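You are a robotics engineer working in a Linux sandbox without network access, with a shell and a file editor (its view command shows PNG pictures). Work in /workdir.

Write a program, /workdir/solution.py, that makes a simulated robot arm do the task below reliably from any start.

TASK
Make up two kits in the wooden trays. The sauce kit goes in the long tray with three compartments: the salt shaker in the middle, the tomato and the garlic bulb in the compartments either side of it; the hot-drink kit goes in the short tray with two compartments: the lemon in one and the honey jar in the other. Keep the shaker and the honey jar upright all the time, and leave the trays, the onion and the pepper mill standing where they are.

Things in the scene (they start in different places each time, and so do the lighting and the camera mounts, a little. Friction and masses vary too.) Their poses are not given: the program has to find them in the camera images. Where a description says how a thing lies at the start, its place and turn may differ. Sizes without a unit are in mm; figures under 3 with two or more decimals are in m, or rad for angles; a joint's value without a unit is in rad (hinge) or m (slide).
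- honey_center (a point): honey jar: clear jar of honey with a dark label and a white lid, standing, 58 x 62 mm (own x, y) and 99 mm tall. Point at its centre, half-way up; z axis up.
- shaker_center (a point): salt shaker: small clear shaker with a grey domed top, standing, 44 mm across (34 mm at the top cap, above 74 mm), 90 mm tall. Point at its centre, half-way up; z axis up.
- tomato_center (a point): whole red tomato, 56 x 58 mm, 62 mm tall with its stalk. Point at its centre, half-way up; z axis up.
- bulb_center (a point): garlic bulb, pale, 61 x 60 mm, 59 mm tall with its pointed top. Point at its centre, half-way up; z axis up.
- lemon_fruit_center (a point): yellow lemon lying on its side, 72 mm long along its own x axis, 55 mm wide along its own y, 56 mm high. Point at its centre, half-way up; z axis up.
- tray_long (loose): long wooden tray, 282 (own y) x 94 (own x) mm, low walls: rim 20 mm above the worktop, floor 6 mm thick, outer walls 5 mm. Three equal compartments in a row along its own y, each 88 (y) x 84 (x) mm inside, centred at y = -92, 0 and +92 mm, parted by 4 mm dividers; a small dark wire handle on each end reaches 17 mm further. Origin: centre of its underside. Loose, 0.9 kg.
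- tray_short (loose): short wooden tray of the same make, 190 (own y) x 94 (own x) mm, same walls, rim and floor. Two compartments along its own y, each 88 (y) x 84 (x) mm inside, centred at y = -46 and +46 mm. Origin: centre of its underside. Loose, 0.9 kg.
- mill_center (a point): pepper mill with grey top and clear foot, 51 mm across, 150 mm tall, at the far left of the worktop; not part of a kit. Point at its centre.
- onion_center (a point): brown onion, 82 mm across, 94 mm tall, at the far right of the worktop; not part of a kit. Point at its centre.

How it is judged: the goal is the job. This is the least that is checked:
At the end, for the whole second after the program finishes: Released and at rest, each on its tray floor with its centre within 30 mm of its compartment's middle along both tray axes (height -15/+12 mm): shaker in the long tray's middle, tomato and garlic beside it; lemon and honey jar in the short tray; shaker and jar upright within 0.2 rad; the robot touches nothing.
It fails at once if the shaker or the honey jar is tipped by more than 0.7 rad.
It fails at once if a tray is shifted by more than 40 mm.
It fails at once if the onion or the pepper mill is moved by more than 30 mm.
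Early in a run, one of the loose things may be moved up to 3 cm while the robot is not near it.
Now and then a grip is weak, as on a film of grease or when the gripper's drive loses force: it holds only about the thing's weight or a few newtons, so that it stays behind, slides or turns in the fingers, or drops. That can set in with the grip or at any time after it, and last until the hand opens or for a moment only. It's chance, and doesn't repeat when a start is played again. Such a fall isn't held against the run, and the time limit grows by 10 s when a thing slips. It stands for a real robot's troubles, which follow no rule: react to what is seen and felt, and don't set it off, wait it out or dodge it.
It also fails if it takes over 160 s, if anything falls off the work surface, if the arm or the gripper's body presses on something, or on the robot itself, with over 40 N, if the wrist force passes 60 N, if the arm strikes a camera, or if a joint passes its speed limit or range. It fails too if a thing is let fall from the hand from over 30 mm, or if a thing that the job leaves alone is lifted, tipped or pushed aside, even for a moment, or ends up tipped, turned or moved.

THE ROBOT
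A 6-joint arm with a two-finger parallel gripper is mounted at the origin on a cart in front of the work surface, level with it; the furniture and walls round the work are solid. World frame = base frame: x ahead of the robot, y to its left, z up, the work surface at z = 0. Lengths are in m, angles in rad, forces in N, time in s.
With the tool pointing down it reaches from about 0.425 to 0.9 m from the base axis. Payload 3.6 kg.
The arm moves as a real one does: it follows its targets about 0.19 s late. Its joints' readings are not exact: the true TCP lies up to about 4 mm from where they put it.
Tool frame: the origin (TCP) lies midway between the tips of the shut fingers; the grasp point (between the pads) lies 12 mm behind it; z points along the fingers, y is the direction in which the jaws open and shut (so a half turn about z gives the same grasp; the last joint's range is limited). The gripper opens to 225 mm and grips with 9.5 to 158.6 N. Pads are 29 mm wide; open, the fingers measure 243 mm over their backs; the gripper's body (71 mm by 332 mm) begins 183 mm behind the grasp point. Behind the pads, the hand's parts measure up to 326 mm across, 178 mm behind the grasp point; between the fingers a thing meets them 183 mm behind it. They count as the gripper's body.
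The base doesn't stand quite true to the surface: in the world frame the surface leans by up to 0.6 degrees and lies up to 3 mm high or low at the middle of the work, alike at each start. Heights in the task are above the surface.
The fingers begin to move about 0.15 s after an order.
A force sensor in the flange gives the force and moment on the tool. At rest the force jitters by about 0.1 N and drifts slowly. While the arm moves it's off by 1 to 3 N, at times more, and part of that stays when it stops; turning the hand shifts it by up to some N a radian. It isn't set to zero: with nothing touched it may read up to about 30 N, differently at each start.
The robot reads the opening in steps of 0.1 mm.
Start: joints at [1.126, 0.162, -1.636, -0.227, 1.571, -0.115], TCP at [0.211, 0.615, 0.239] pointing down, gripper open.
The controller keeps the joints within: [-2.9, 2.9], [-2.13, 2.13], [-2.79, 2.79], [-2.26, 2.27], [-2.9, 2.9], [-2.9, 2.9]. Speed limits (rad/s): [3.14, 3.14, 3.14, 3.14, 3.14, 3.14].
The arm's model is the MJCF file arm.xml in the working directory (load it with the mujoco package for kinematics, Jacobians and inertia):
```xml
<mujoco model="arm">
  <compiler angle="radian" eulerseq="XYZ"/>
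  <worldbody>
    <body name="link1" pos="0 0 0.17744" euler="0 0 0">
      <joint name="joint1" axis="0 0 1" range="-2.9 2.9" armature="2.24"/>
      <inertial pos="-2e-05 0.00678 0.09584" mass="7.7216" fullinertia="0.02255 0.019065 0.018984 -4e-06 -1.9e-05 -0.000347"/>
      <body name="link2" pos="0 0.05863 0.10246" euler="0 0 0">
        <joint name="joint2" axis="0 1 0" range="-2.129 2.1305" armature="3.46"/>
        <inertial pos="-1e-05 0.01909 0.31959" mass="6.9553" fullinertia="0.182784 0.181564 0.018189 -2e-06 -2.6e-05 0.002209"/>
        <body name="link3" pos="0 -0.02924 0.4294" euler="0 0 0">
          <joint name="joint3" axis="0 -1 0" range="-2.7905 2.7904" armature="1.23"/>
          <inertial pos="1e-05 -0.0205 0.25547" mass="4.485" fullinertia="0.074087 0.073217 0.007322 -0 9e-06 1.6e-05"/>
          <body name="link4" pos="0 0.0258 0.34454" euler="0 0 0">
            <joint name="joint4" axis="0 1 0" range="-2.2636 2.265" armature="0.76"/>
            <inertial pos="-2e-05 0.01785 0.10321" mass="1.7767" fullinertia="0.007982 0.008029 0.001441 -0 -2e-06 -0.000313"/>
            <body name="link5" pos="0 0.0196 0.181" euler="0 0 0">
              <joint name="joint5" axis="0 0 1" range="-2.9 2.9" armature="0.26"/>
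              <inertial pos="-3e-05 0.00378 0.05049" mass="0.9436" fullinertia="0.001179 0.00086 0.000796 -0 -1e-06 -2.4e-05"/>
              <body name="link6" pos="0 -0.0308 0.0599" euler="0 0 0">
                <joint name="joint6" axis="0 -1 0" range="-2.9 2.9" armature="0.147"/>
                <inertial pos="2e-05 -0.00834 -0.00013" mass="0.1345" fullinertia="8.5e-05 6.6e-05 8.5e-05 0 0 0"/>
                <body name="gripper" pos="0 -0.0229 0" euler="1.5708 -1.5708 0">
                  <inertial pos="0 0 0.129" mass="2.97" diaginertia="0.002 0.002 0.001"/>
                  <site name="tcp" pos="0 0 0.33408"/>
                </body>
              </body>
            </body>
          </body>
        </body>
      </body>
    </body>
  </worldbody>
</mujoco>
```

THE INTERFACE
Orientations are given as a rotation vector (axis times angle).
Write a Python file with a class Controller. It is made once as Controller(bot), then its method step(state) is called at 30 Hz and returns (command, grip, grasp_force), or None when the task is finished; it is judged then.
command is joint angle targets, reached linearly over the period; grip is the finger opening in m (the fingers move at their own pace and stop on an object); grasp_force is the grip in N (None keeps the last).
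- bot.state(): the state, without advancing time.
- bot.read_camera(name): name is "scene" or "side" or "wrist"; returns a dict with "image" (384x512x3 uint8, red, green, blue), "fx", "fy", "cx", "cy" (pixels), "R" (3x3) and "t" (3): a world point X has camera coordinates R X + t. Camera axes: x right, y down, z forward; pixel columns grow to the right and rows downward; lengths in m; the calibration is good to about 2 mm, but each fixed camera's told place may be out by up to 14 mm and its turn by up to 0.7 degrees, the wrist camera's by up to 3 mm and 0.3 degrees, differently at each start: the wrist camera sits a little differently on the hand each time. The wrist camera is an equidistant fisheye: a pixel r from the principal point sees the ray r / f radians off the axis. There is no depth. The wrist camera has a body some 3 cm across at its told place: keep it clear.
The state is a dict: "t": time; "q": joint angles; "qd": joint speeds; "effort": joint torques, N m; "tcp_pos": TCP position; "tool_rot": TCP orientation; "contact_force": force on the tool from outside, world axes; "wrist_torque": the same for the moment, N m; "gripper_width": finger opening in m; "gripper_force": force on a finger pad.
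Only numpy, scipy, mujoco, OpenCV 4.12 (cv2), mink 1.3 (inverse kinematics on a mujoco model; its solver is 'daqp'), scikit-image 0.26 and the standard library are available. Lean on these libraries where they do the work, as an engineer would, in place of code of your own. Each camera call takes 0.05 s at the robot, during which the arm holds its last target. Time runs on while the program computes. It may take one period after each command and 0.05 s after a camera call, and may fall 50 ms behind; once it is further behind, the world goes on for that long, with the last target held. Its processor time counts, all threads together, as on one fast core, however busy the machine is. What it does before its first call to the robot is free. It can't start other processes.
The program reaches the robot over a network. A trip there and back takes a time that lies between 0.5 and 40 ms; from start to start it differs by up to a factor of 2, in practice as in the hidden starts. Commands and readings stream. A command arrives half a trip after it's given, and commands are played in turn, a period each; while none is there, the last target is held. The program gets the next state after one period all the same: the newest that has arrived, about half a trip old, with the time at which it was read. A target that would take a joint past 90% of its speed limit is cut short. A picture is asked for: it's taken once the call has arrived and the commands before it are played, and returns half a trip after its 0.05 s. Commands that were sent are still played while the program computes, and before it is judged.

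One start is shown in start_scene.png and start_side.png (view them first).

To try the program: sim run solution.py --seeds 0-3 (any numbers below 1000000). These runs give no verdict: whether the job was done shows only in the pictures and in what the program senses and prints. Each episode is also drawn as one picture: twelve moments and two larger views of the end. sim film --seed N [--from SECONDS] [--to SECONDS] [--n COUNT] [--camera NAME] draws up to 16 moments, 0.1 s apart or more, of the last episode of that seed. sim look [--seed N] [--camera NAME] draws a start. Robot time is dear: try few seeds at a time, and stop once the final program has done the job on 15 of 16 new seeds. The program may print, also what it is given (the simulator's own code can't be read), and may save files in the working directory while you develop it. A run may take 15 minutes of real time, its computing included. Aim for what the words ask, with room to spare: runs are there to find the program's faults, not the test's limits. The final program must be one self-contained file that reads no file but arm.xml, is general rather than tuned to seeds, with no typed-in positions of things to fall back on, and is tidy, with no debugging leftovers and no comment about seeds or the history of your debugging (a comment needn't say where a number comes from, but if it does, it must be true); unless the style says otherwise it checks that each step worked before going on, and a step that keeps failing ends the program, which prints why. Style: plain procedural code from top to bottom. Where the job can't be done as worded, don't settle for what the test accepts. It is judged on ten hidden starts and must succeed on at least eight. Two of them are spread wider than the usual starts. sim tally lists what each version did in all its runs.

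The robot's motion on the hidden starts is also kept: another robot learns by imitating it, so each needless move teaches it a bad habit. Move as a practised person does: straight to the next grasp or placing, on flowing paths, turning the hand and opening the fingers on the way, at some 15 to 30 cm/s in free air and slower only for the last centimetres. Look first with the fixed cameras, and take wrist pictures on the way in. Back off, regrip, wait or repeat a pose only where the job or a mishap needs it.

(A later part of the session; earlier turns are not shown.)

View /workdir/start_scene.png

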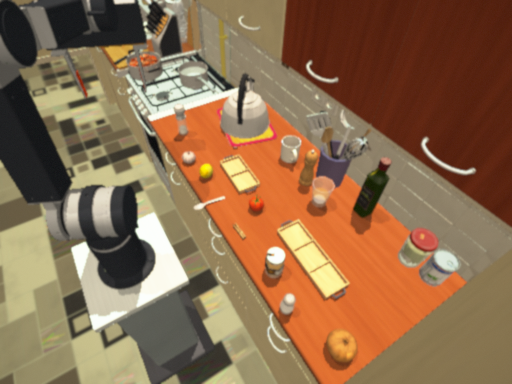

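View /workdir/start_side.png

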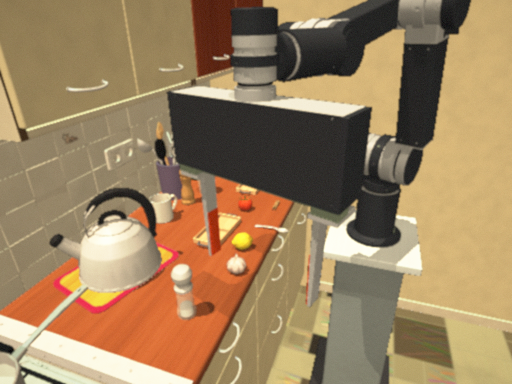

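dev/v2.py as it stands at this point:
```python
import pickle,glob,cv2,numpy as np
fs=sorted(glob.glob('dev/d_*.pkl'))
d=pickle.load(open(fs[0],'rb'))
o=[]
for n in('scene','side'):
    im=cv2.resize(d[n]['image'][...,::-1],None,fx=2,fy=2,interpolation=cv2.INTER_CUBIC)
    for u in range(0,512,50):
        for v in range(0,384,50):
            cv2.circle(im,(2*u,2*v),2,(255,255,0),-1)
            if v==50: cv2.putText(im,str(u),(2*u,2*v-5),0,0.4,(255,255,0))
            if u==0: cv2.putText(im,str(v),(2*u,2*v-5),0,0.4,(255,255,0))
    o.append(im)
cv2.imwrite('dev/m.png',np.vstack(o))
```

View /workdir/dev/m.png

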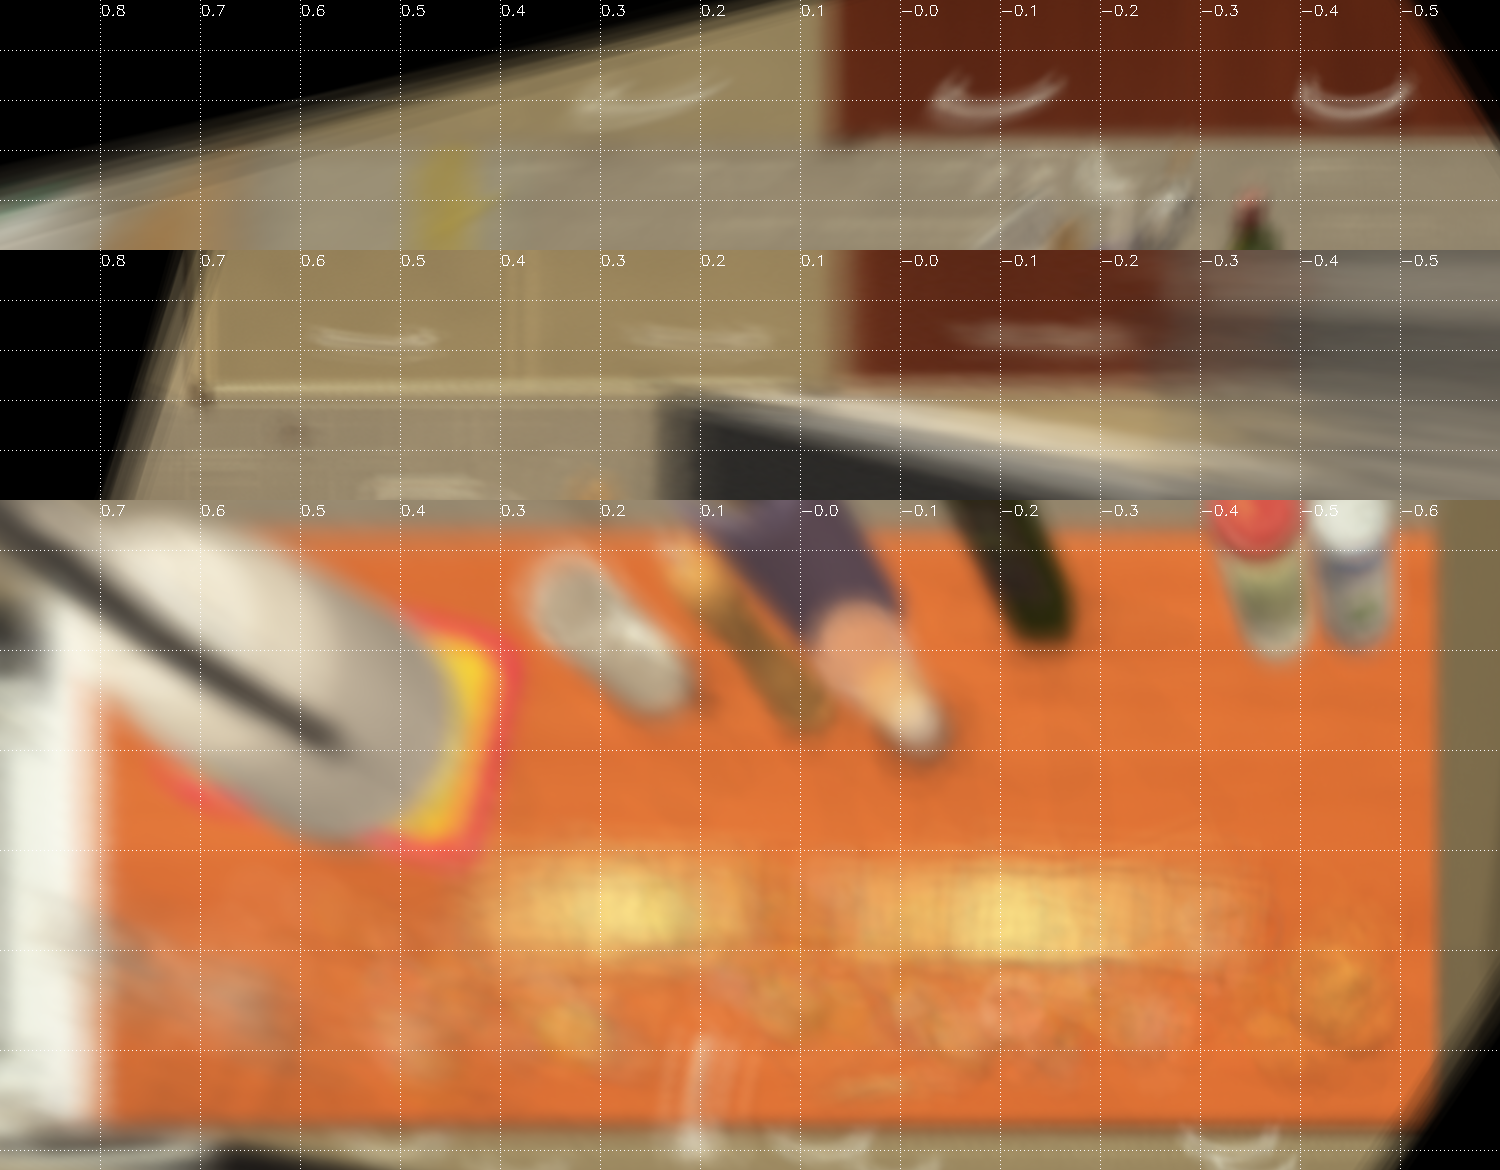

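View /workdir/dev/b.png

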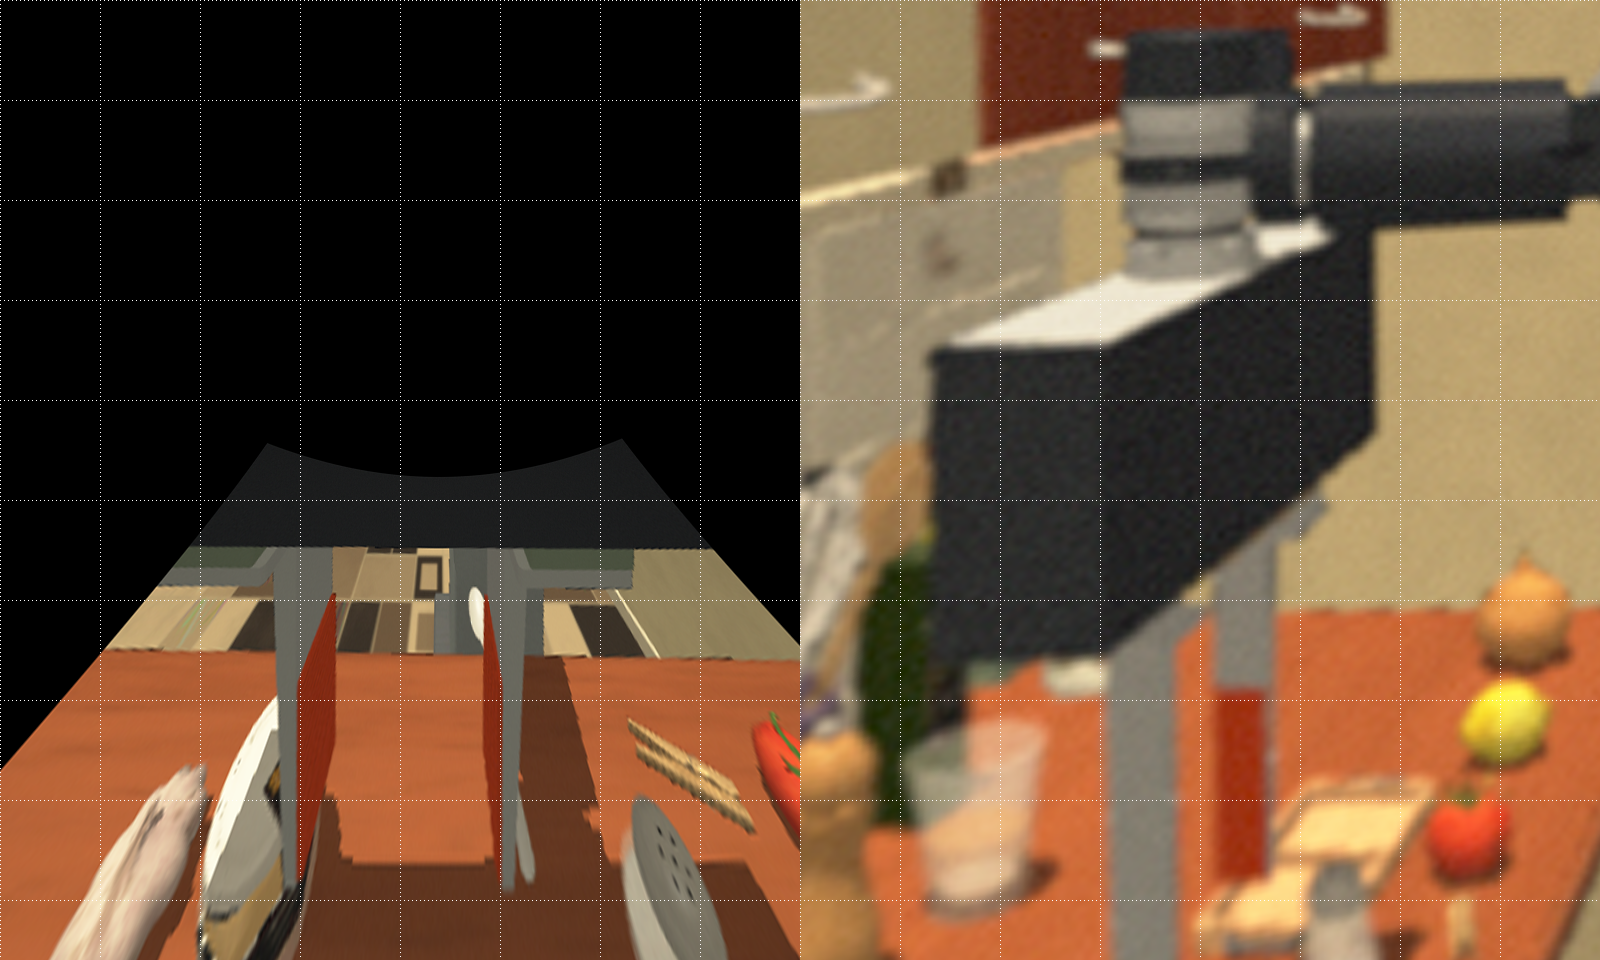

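```bash
cd /workdir; cat > dev/a_vision.py <<'E'
"""Make up the sauce kit and the hot-drink kit in the two wooden trays.

The fixed cameras find everything, and wrist pictures taken on the move refine it. A thing is
located by matching the outline of its known shape to a map of its colour. The hand follows a
taut path over whatever is in its way, smoothed so that it flows.

A thing's pose and the hand's pose are both (x, y, z, yaw). A thing's z is that of its underside.
"""
import itertools
from types import SimpleNamespace

import cv2
import mink
import mujoco
import numpy as np
from scipy.spatial.transform import Rotation

cv2.setNumThreads(1)

# ---------------------------------------------------------------- the things


def turned(*profile, stretch=1.0):
    """Surface points of a round shape from (height, radius) pairs in mm, stretched along x."""
    angles = np.linspace(0, 2 * np.pi, 24, endpoint=False)
    return np.array([(stretch * r * np.cos(a), r * np.sin(a), z)
                     for z, r in profile for a in angles]) / 1000


def ball(radius, height, stretch=1.0):
    """Surface points of an ellipsoid resting on z = 0, sizes in mm."""
    angles = np.linspace(0.3, np.pi - 0.3, 9)
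    return turned(*zip(height / 2 * (1 - np.cos(angles)), radius * np.sin(angles)), stretch=stretch)


def box(xs, ys, zs):
    return np.array(list(itertools.product(xs, ys, zs)))


RIM = 0.020
TRAY_FLOOR = 0.006
TRAY_HALF = {"long tray": (0.047, 0.141), "short tray": (0.047, 0.095)}

# Each thing's parts as (points, colour, weight). Tall things come first, as they hide the others.
PARTS = {
    "pepper mill": [(turned((108, 21), (130, 25), (145, 20), (150, 10)), "pale", 0.5),
                    (turned((0, 24), (130, 25), (145, 20), (150, 10)), "filled", 0.5)],
    "honey jar": [(turned((87, 27), (99, 27)), "pale", 0.6),
                  (turned((0, 26), (8, 30), (78, 30), (99, 27)), "filled", 0.4)],
    "onion": [(ball(41, 76), "tan", 1.0)],
    "shaker": [(turned((2, 19), (10, 21), (35, 21), (78, 17), (86, 14), (90, 7)), "pale", 1.0)],
    "garlic": [(ball(29, 48), "pale", 1.0)],
    "tomato": [(ball(28.5, 52), "red", 1.0)],
    "lemon": [(ball(27.5, 56, stretch=1.24), "yellow", 1.0)],
    **{name: [(box((-x, x), (-y, y), (0, RIM)), "wood", 1.0)] for name, (x, y) in TRAY_HALF.items()},
}
RADIUS = {"pepper mill": 0.026, "honey jar": 0.031, "onion": 0.041, "shaker": 0.022,
          "garlic": 0.031, "tomato": 0.029, "lemon": 0.036}
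HEIGHT = {"pepper mill": 0.150, "honey jar": 0.099, "onion": 0.094, "shaker": 0.090,
          "garlic": 0.059, "tomato": 0.062, "lemon": 0.056, "long tray": RIM, "short tray": RIM}
HAS_YAW = ("lemon", "long tray", "short tray")

# ---------------------------------------------------------------- the robot and the room

MODEL = mujoco.MjModel.from_xml_path("arm.xml")
FINGER_HALF_WIDTH = 0.0145
FINGER_THICKNESS = 0.009
BODY = box((-0.036, 0.036), (-0.166, 0.166), (-0.315, -0.190))     # in the tool frame
WRIST_IMAGE_ROWS = 280      # below this row the wrist camera sees the hand

WORKTOP = ((0.325, 0.92), (-0.637, 0.70))

# ---------------------------------------------------------------- seeing

FOUND = 0.45        # least outline match that counts as a sighting


def spin(yaw):
    return Rotation.from_rotvec([0, 0, yaw]).as_matrix()


def placed(points, pose):
    return points @ spin(pose[3]).T + pose[:3]


def ramp(value, zero, one):
    return np.clip((value - zero) * (1 / (one - zero)), 0, 1)


def project(view, points):
    """Pixel columns and rows of world points."""
    x, y, z = (points.reshape(-1, 3).astype(np.float32) @ view.R.T + view.t).T
    if view.name == "wrist":
        off_axis = np.sqrt(x * x + y * y) + 1e-9
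        scale = np.arctan2(off_axis, z) / off_axis
    else:
        scale = 1 / np.maximum(z, 0.05)
    shape = points.shape[:-1]
    return (view.fx * x * scale + view.cx).reshape(shape), (view.fy * y * scale + view.cy).reshape(shape)


def sample(view, layer, points):
    """A colour map's values at world points, and whether each point is in plain sight."""
    u, v = project(view, points)
    rows, columns = layer.shape
    index = (np.clip(v + 0.5, 0, rows - 1).astype(np.int32) * columns
             + np.clip(u + 0.5, 0, columns - 1).astype(np.int32))
    return layer.ravel()[index], view.visible.ravel()[index] > 0


def hide(view, points, margin=1):
    """Mark the pixels behind a convex solid as telling nothing."""
    hull = cv2.convexHull(np.stack(project(view, points), -1).round().astype(np.int32))
    cv2.fillConvexPoly(view.visible, hull, 0)
    cv2.polylines(view.visible, [hull], True, 0, 2 * margin)


def hide_robot(view, state):
    tool = Rotation.from_rotvec(state["tool_rot"]).as_matrix()
    half = state["gripper_width"] / 2
    across = (-FINGER_HALF_WIDTH, FINGER_HALF_WIDTH)
    fingers = [np.vstack([box(across, (side * half, side * (half + 0.007)), (0,)),
                          box(across, (side * half, side * (half + 0.015)), (-0.19,))])
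               for side in (-1, 1)]
    if view.name == "wrist":
        view.visible[WRIST_IMAGE_ROWS:] = 0
        for finger in fingers:
            hide(view, finger @ view.tool.T + view.tcp, 4)
        return
    for solid in fingers + [BODY]:
        hide(view, solid @ tool.T + state["tcp_pos"], 6)
    data = mujoco.MjData(MODEL)
    data.qpos[:] = state["q"]
    mujoco.mj_kinematics(MODEL, data)
    thickness = box(*[(-0.055, 0.055)] * 3)
    for start, end in zip(data.xpos[:-1], data.xpos[1:]):
        hide(view, np.vstack([start + thickness, end + thickness]))


def make_view(name, camera, state):
    """Turn a picture into colour maps. Ratios to red, set against the worktop's, ignore shadows."""
    view = SimpleNamespace(name=name, R=np.float32(camera["R"]), t=np.float32(camera["t"]),
                           **{key: float(camera[key]) for key in ("fx", "fy", "cx", "cy")})
    view.eye = -view.R.T @ view.t
    red, green, blue = cv2.split(camera["image"].astype(np.float32) + 4)
    green, blue = green / red, blue / red
    view.visible = np.zeros(red.shape, np.uint8)
    view.visible[1:-1, 1:-1] = 1
    if name == "wrist":
        view.tool, view.tcp = view.R.T @ MOUNT.R, view.eye + view.R.T @ MOUNT.tcp
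    hide_robot(view, state)

    spots = box(np.arange(0.35, 0.66, 0.02), np.arange(-0.6, 0.66, 0.02), (0,))
    (g, seen), (b, _) = sample(view, green, spots), sample(view, blue, spots)
    bare = seen & (g > 0.38) & (g < 0.68) & (b < 0.48)
    if bare.sum() < 10:
        return None
    green, blue = green - np.median(g[bare]), blue - np.median(b[bare])
    filled, pale = ramp(green, 0.08, 0.17), ramp(blue, 0.28, 0.38)
    low_blue = ramp(blue, 0.13, 0.07)
    view.colour = {
        "filled": filled,
        "pale": pale * filled,
        "wood": filled * (1 - low_blue) * ramp(blue, 0.42, 0.33),
        "yellow": ramp(green, 0.14, 0.24) * low_blue,
        "tan": ramp(green, 0.05, 0.10) * ramp(green, 0.34, 0.26) * ramp(blue, 0.2, 0.13),
        "red": ramp(green, -0.04, -0.10),
    }
    return view


def outline(view, points, count):
    """Evenly spaced points on a convex solid's silhouette, and their outward normals."""
    rays = points - view.eye
    ahead = rays.mean(0) / np.linalg.norm(rays.mean(0))
    right = np.cross(ahead, view.R[1])
    right /= np.linalg.norm(right)
    flat = np.stack([rays @ right, rays @ np.cross(ahead, right)], -1) / (rays @ ahead)[:, None]
    corners = cv2.convexHull(np.float32(flat * 1000), returnPoints=False).ravel()
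    corners = np.append(corners, corners[0])
    along = np.append(0, np.cumsum(np.linalg.norm(np.diff(flat[corners], axis=0), axis=1)))
    even = np.linspace(0, along[-1], count, endpoint=False)
    edge = np.stack([np.interp(even, along, axis) for axis in points[corners].T], -1)
    normals = np.cross(np.roll(edge, -1, 0) - np.roll(edge, 1, 0), edge - view.eye)
    normals *= np.sign(np.sum(normals * (edge - points.mean(0))))
    return edge, normals / np.linalg.norm(normals, axis=1, keepdims=True)


def match(view, name, pose, shifts, band):
    """How well the outline fits (1 at best) for each shift of the pose: colour inside, none outside."""
    score = np.zeros(len(shifts))
    for points, colour, weight in PARTS[name]:
        edge, normals = outline(view, placed(points, pose), 64 if name in TRAY_HALF else 32)
        probes = np.stack([edge - band * normals, edge + band * normals])
        value, seen = sample(view, view.colour[colour], probes + shifts[:, None, None])
        seen = seen.all(1)
        contrast = (value[:, 0] - value[:, 1]) * seen
        score += weight * contrast.mean(1) / (0.35 + 0.65 * seen.mean(1))
    return score


def refine(view, name, pose):
    """Least-squares fit of the outline to the colour edges near it."""
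    pose = pose.copy()
    reach = 0.006 if view.name == "wrist" else 0.009
    steps = np.linspace(-reach, reach, 17)
    for _ in range(3):
        rows, gaps = [], []
        for points, colour, _ in PARTS[name]:
            edge, normals = outline(view, placed(points, pose), 128 if name in TRAY_HALF else 64)
            value, seen = sample(view, view.colour[colour], edge[:, None] + steps[:, None] * normals[:, None])
            clean = seen.all(1) & (value[:, :3].mean(1) > 0.6) & (value[:, -3:].mean(1) < 0.3)
            turning = np.cross(edge - pose[:3], normals)[:, 2] * (name in HAS_YAW)
            rows.append(np.column_stack([normals[:, :2], turning, np.ones(len(edge))])[clean])
            gaps.append((value.sum(1)[clean] - len(steps) / 2) * (steps[1] - steps[0]))
        rows, gaps = np.vstack(rows), np.concatenate(gaps)
        trust = rows.T / (1 + (gaps / 0.003) ** 2)
        dx, dy, turn, _ = np.linalg.solve(trust @ rows + np.diag([0.5, 0.5, 1e-4, 3]), trust @ gaps)
        pose += (dx, dy, 0, turn)
    return pose


def best_fit(view, name, centres, shifts, yaws, pull=0.0):
    """The best (score, pose) among shifts and yaws about the centres; pull favours small shifts."""
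    points, colour, _ = PARTS[name][0]
    top, found = 0.0, None
    for centre in centres:
        value, seen = sample(view, view.colour[colour], centre + shifts + points.mean(0))
        likely = shifts[(value > 0.3) | ~seen | (name == "tomato") | (pull > 0)]
        for yaw in yaws if len(likely) else ():
            score = match(view, name, np.append(centre, yaw), likely, 0.005)
            score -= pull * np.linalg.norm(likely, axis=1)
            if score.max() > top:
                top, found = score.max(), np.append(centre + likely[score.argmax()], yaw)
    if found is None:
        return 0.0, None
    found = refine(view, name, found)
    return match(view, name, found, np.zeros((1, 3)), 0.004)[0], found


def grid(half_x, half_y, step):
    return box(*[step * np.arange(-round(h / step), round(h / step) + 1) for h in (half_x, half_y)], (0,))


def search(view, name, far=0.62):
    """Look for a thing anywhere on the worktop short of x = far."""
    near = WORKTOP[0][0] + 0.02
    centres = box(((near + far) / 2,), np.arange(-0.52, 0.61, 0.16), (0,))
    yaws = np.linspace(0, np.pi, {"lemon": 6, "long tray": 30, "short tray": 20}.get(name, 1), endpoint=False)
    return best_fit(view, name, centres, grid((far - near) / 2, 0.08, 0.01 if name in TRAY_HALF else 0.005), yaws)


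def track(view, name, pose):
    """Look for a thing close to where it was last seen."""
    turns = {"lemon": (0, 0.5, 1, 1.6, -1, -0.5)}.get(name, (0, 0.06, -0.06) if name in TRAY_HALF else (0,))
    shifts = grid(0.05, 0.05, 0.005)
    shifts = shifts[np.linalg.norm(shifts, axis=1) <= 0.05]
    return best_fit(view, name, [pose[:3]], shifts, pose[3] + np.array(turns), pull=1.5)


def hide_thing(view, name, pose):
    hide(view, placed(PARTS[name][-1][0], pose))
E
cat > dev/t1.py <<'E'
import pickle,glob,sys,time
exec(open('dev/a_vision.py').read())
np.set_printoptions(precision=3,suppress=True)
D=[pickle.load(open(f,'rb')) for f in sorted(glob.glob('dev/d_*.pkl'))]
w,st=D[0]['wrist'],D[0]['state']
MOUNT=SimpleNamespace(R=np.array(w['R'])@Rotation.from_rotvec(st['tool_rot']).as_matrix(),tcp=np.array(w['R'])@st['tcp_pos']+w['t'])
def draw(view,im,things,k):
    im=cv2.resize(im[...,::-1],None,fx=k,fy=k,interpolation=cv2.INTER_CUBIC)
    for n,(s,p) in things.items():
        if p is None: continue
        for pts,c,_ in PARTS[n]:
            e,_=outline(view,placed(pts,p),40);u,v=project(view,e)
            for a,b in zip(u,v): cv2.circle(im,(int((a+.5)*k),int((b+.5)*k)),1,(255,0,0),-1)
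        cv2.putText(im,'%s %.2f'%(n[:3],s),(int(u.max()*k),int(v.mean()*k)),0,.45,(0,255,0) if s>FOUND else (0,0,0),1,cv2.LINE_AA)
    return im
if __name__=='__main__':
  cam=sys.argv[1];out=[]
  for d in D:
    t=time.time();v=make_view(cam,d[cam],d['state']);t1=time.time();th={};ts=[]
    for n in PARTS:
        t2=time.time();th[n]=search(v,n);ts.append(int(1e3*(time.time()-t2)))
        if th[n][0]>FOUND: hide_thing(v,n,th[n][1])
    print(' '.join('%s %.2f'%(n[:3],s) for n,(s,p) in th.items()),int(1e3*(t1-t)),ts)
    im=draw(v,d[cam]['image'],th,2)
    out.append(im[170:768,280:790] if cam=='scene' else im[300:700,200:710])
  for j in range(2):cv2.imwrite(f'dev/m{j}.png',np.vstack([np.hstack(out[i:i+4]) for i in range(12*j,12*j+12,4)]))
E
OMP_NUM_THREADS=1 python dev/t1.py scene
```

View /workdir/dev/m0.png

```text
pep 0.45 hon 0.47 oni 0.99 sha 0.80 gar 0.44 tom 0.82 lem 1.00 lon 0.76 sho 0.89 25 [84, 59, 39, 34, 33, 93, 95, 463, 381]
pep 0.72 hon 0.87 oni 0.96 sha 0.79 gar 0.49 tom 0.78 lem 0.99 lon 0.92 sho 0.84 16 [44, 39, 20, 21, 20, 71, 89, 546, 367]
pep 0.57 hon 0.76 oni 1.00 sha 0.83 gar 0.45 tom 0.87 lem 0.99 lon 0.94 sho 0.80 15 [65, 71, 20, 28, 29, 75, 106, 462, 319]
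pep 0.61 hon 0.70 oni 0.99 sha 0.73 gar 0.55 tom 0.91 lem 0.99 lon 0.95 sho 0.86 13 [57, 51, 19, 27, 29, 74, 87, 450, 307]
pep 0.59 hon 0.68 oni 0.88 sha 0.95 gar 0.34 tom 0.74 lem 0.97 lon 0.92 sho 0.87 15 [51, 47, 21, 28, 29, 76, 83, 459, 310]
pep 0.69 hon 0.73 oni 1.00 sha 0.94 gar 0.56 tom 0.72 lem 0.94 lon 0.85 sho 0.92 12 [53, 55, 33, 28, 25, 74, 90, 438, 284]
pep 0.59 hon 0.71 oni 0.96 sha 0.79 gar 0.35 tom 0.62 lem 0.99 lon 0.86 sho 0.87 14 [56, 47, 18, 27, 26, 76, 81, 418, 295]
pep 0.62 hon 0.69 oni 1.00 sha 0.97 gar 0.34 tom 0.85 lem 0.96 lon 0.88 sho 0.85 14 [50, 43, 20, 24, 22, 75, 83, 440, 319]
pep 0.64 hon 0.72 oni 0.95 sha 0.59 gar 0.34 tom 0.82 lem 0.97 lon 0.95 sho 0.85 9 [55, 50, 19, 26, 26, 74, 87, 455, 333]
pep 0.57 hon 0.74 oni 1.00 sha 0.92 gar 0.38 tom 0.66 lem 1.00 lon 0.92 sho 0.89 15 [50, 45, 21, 25, 24, 71, 84, 454, 318]
pep 0.52 hon 0.61 oni 0.98 sha 0.91 gar 0.49 tom 0.69 lem 1.00 lon 0.84 sho 0.86 8 [41, 38, 22, 21, 21, 78, 96, 457, 316]
pep 0.58 hon 0.65 oni 1.00 sha 0.97 gar 0.50 tom 0.83 lem 1.00 lon 0.77 sho 0.91 15 [48, 43, 22, 24, 23, 73, 92, 476, 305]
pep 0.72 hon 0.89 oni 1.00 sha 0.74 gar 0.45 tom 0.78 lem 0.93 lon 0.92 sho 0.62 9 [50, 43, 22, 23, 21, 73, 86, 432, 334]
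pep 0.73 hon 0.54 oni 1.00 sha 0.85 gar 0.47 tom 0.79 lem 1.00 lon 0.92 sho 0.74 11 [49, 64, 24, 21, 21, 72, 87, 436, 316]
pep 0.50 hon 0.60 oni 0.98 sha 0.79 gar 0.39 tom 0.77 lem 0.99 lon 0.92 sho 0.82 9 [45, 37, 23, 19, 18, 73, 75, 421, 301]
pep 0.70 hon 0.73 oni 0.94 sha 0.83 gar 0.31 tom 0.80 lem 0.99 lon 0.95 sho 0.90 12 [51, 45, 19, 24, 27, 76, 83, 446, 322]
pep 0.58 hon 0.68 oni 0.98 sha 0.94 gar 0.42 tom 0.61 lem 0.91 lon 0.96 sho 0.85 10 [47, 40, 18, 22, 21, 82, 84, 427, 285]
pep 0.65 hon 0.72 oni 0.91 sha 0.74 gar 0.60 tom 0.88 lem 1.00 lon 0.95 sho 0.86 14 [51, 46, 18, 25, 25, 71, 83, 416, 307]
pep 0.59 hon 0.61 oni 0.93 sha 0.75 gar 0.25 tom 0.84 lem 0.98 lon 0.93 sho 0.85 13 [57, 51, 21, 22, 22, 71, 70, 441, 310]
pep 0.73 hon 0.71 oni 0.89 sha 0.98 gar 0.50 tom 0.68 lem 1.00 lon 0.91 sho 0.85 14 [48, 43, 25, 23, 29, 72, 85, 440, 303]
pep 0.58 hon 0.68 oni 0.98 sha 0.89 gar 0.46 tom 0.68 lem 0.95 lon 0.88 sho 0.84 12 [46, 40, 19, 21, 21, 73, 91, 440, 297]
pep 0.58 hon 0.73 oni 1.00 sha 0.86 gar 0.41 tom 0.76 lem 1.00 lon 0.93 sho 0.65 14 [49, 42, 20, 23, 20, 71, 76, 431, 285]
pep 0.72 hon 0.67 oni 0.72 sha 0.83 gar 0.26 tom 0.79 lem 0.98 lon 0.89 sho 0.82 12 [55, 48, 19, 26, 25, 78, 76, 419, 312]
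pep 0.59 hon 0.62 oni 0.96 sha 0.83 gar 0.39 tom 0.86 lem 0.93 lon 0.94 sho 0.79 13 [48, 46, 27, 24, 24, 77, 79, 443, 307]
pep 0.69 hon 0.72 oni 0.98 sha 0.66 gar 0.45 tom 0.66 lem 1.00 lon 0.61 sho 0.88 15 [58, 61, 19, 34, 28, 78, 88, 399, 296]
pep 0.65 hon 0.69 oni 1.00 sha 0.86 gar 0.39 tom 0.77 lem 0.99 lon 0.85 sho 0.88 11 [52, 45, 20, 27, 23, 70, 90, 449, 293]
```

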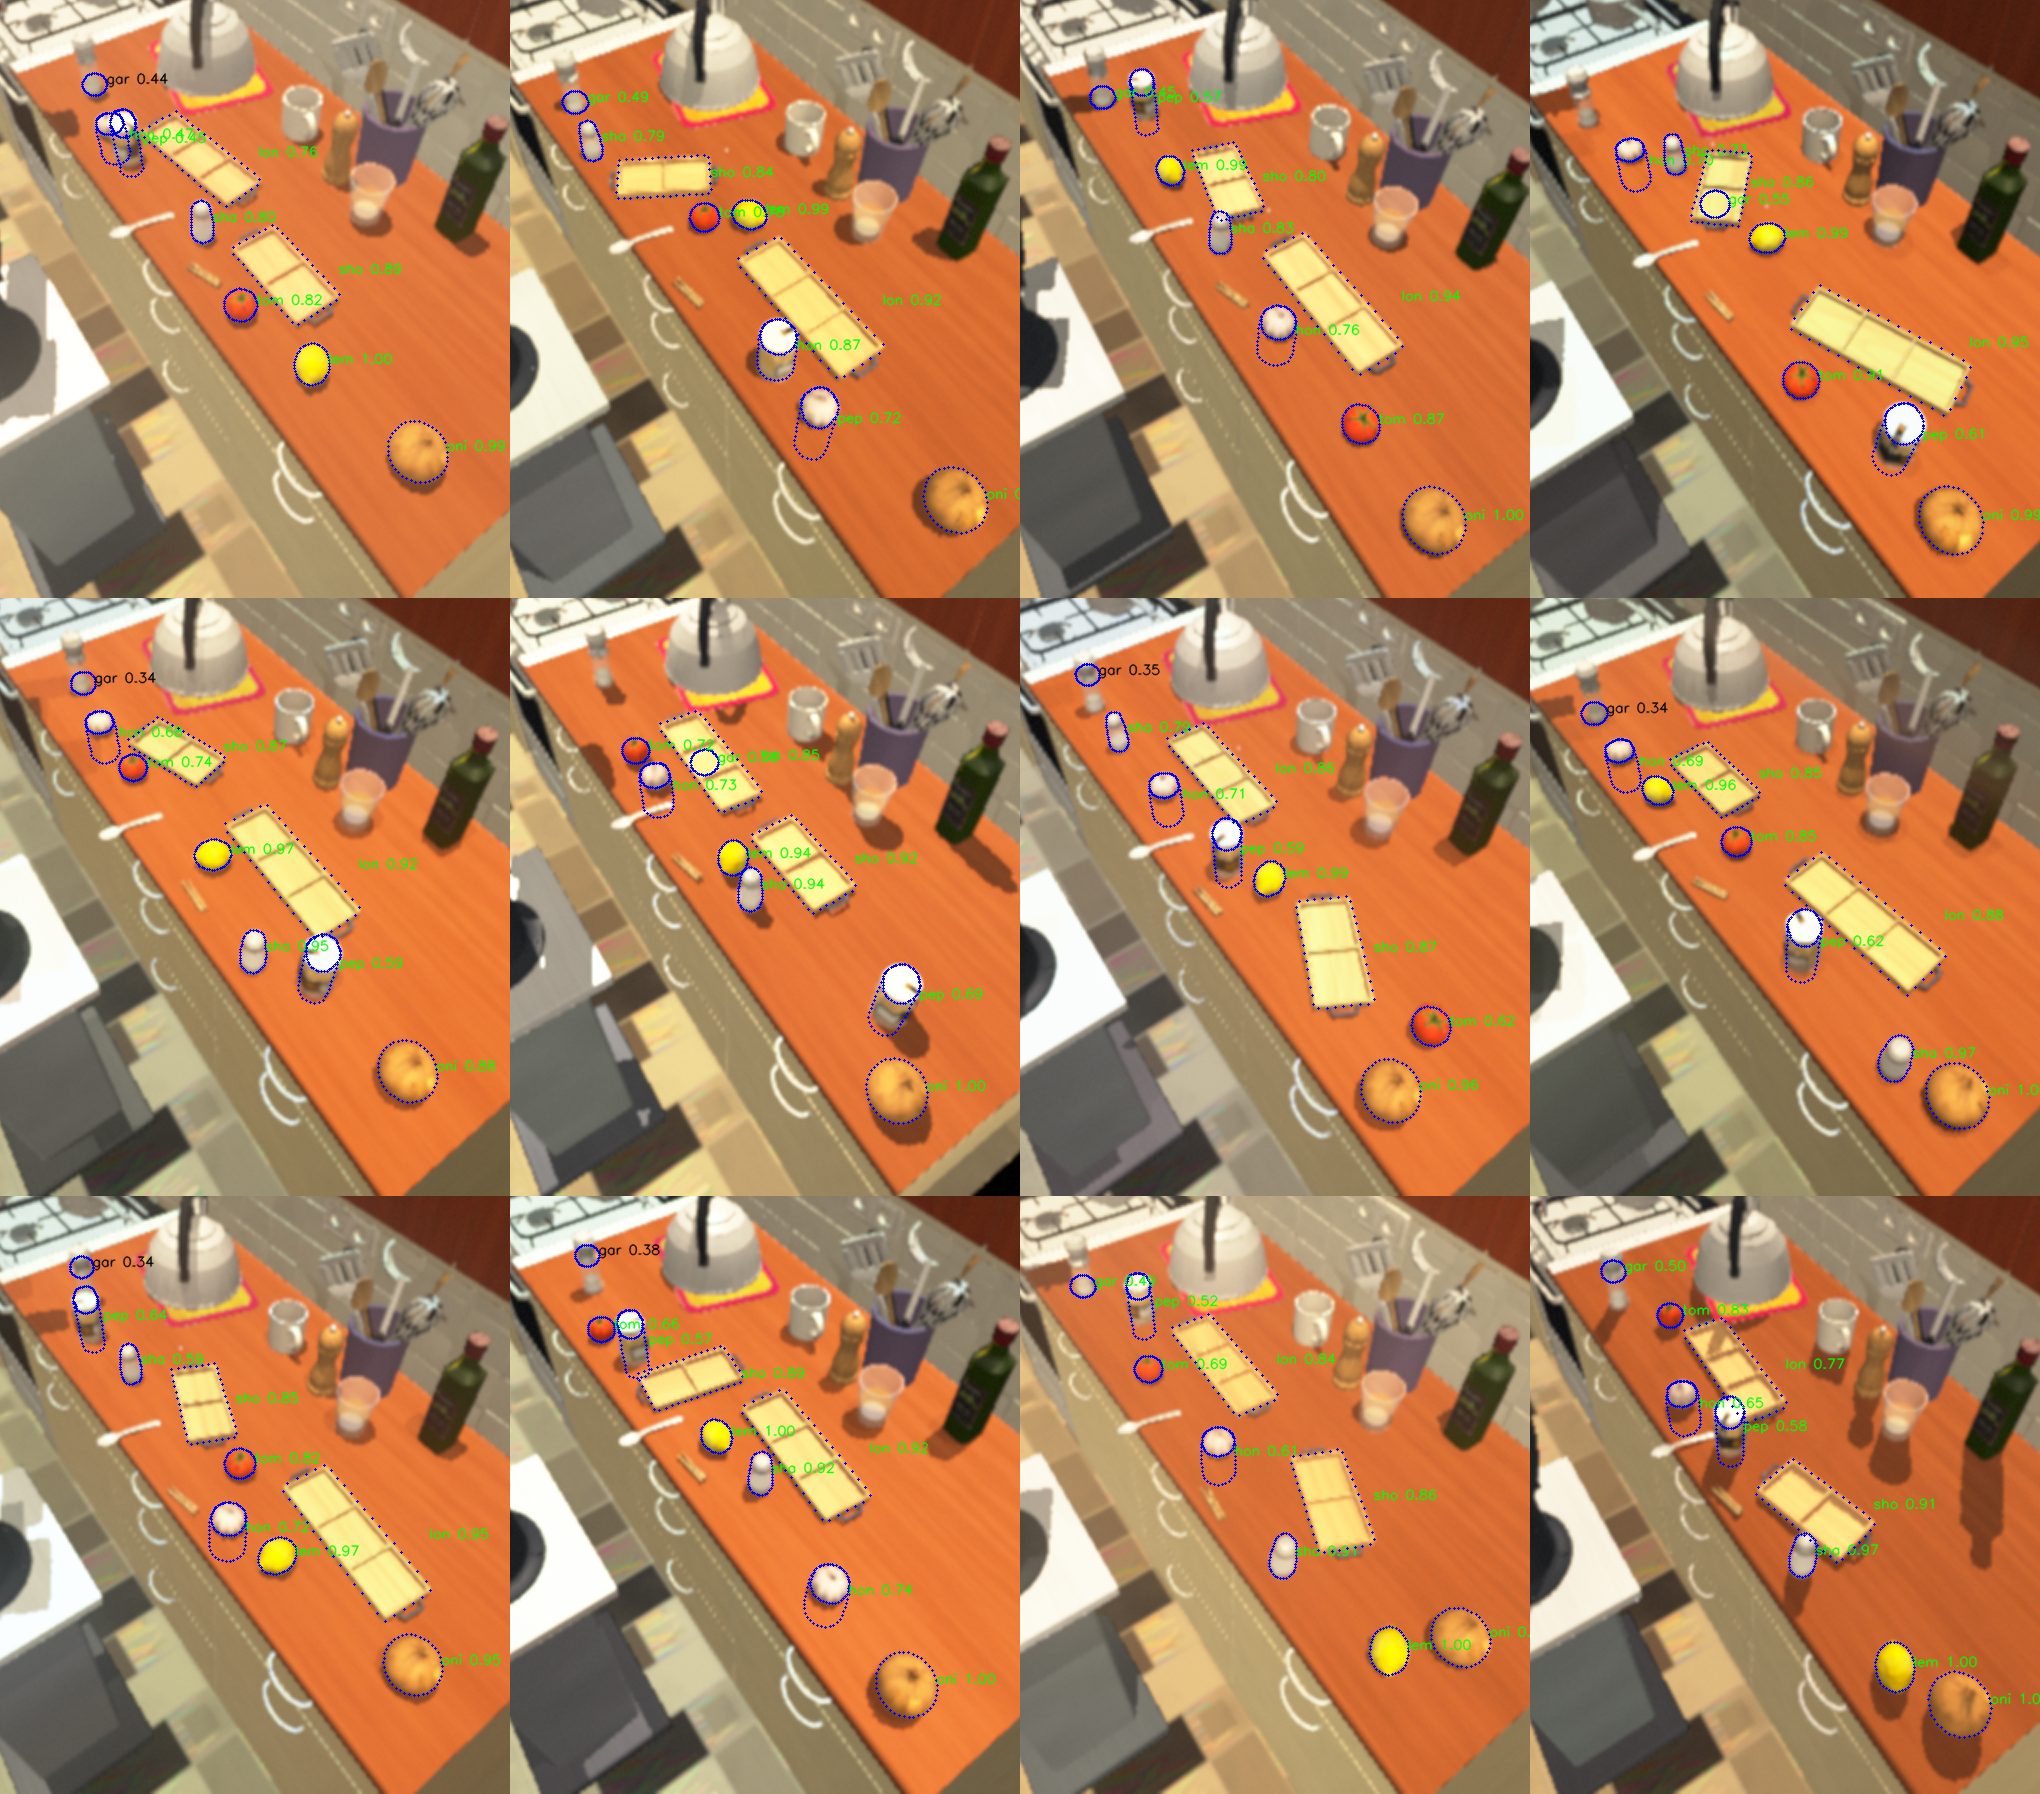

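```bash
cd /workdir; cat > dev/v7.py <<'E'
import pickle,glob,cv2,numpy as np
fs=sorted(glob.glob('dev/d_*.pkl'))
ims=[pickle.load(open(fs[k],'rb'))['scene']['image'][90:330,140:380] for k in(0,3,5,11,19,22,24,25)]
log,pics=pickle.load(open(sorted(glob.glob('dev/s_*.pkl'))[0],'rb'))
log,pics2=pickle.load(open(sorted(glob.glob('dev/s_*.pkl'))[1],'rb'))
ims+=[pics[1]['wrist']['image'][60:300,250:490],pics[5]['wrist']['image'][60:300,0:240],pics[7]['wrist']['image'][60:300,60:300],pics2[8]['wrist']['image'][60:300,150:390]]+[pickle.load(open(fs[k],'rb'))['side']['image'][140:380,120:360] for k in(0,3,11,19)]
rows=[[],[]]
for im in ims:
    f=im.astype('f4')+4;g=f[...,1]/f[...,0];b=f[...,2]/f[...,0];h=f[...,2]/f[...,1]
    m=(g>.38)&(g<.62)&(b<.45);print(np.median(g[m]).round(2),np.median(b[m]).round(2),np.median(h[m]).round(2),np.median(f[m],0))
    rows[0].append(im[...,::-1])
    rows[1].append(cv2.applyColorMap(np.clip((h-np.median(h[m])+.2)/.6*255,0,255).astype('u1'),cv2.COLORMAP_TURBO))
bar=cv2.applyColorMap(np.tile(np.linspace(0,255,1920).astype('u1'),(20,1)),cv2.COLORMAP_TURBO);bar[:,::320]=0
cv2.imwrite('dev/m.png',np.vstack([np.hstack(r[i:i+8]) for i in(0,8) for r in rows]+[bar]))
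E
python dev/v7.py
```

View /workdir/dev/m.png

```text
0.54 0.29 0.53 [229. 124.  65.]
0.51 0.24 0.46 [233. 119.  55.]
0.53 0.26 0.49 [235. 123.  60.]
0.5 0.25 0.5 [202. 102.  50.]
0.52 0.27 0.52 [199. 104.  54.]
0.54 0.26 0.48 [238. 127.  62.]
0.54 0.25 0.47 [243. 131.  61.]
0.51 0.25 0.49 [212. 106.  51.]
0.55 0.31 0.57 [191. 104.  60.]
0.55 0.32 0.58 [187. 102.  58.]
0.55 0.32 0.58 [200. 109.  63.]
0.54 0.31 0.57 [207. 111.  63.]
0.53 0.29 0.56 [221. 116.  64.]
0.51 0.27 0.52 [236. 121.  62.]
0.54 0.31 0.58 [195. 104.  59.]
0.53 0.3 0.57 [223. 118.  66.]
```

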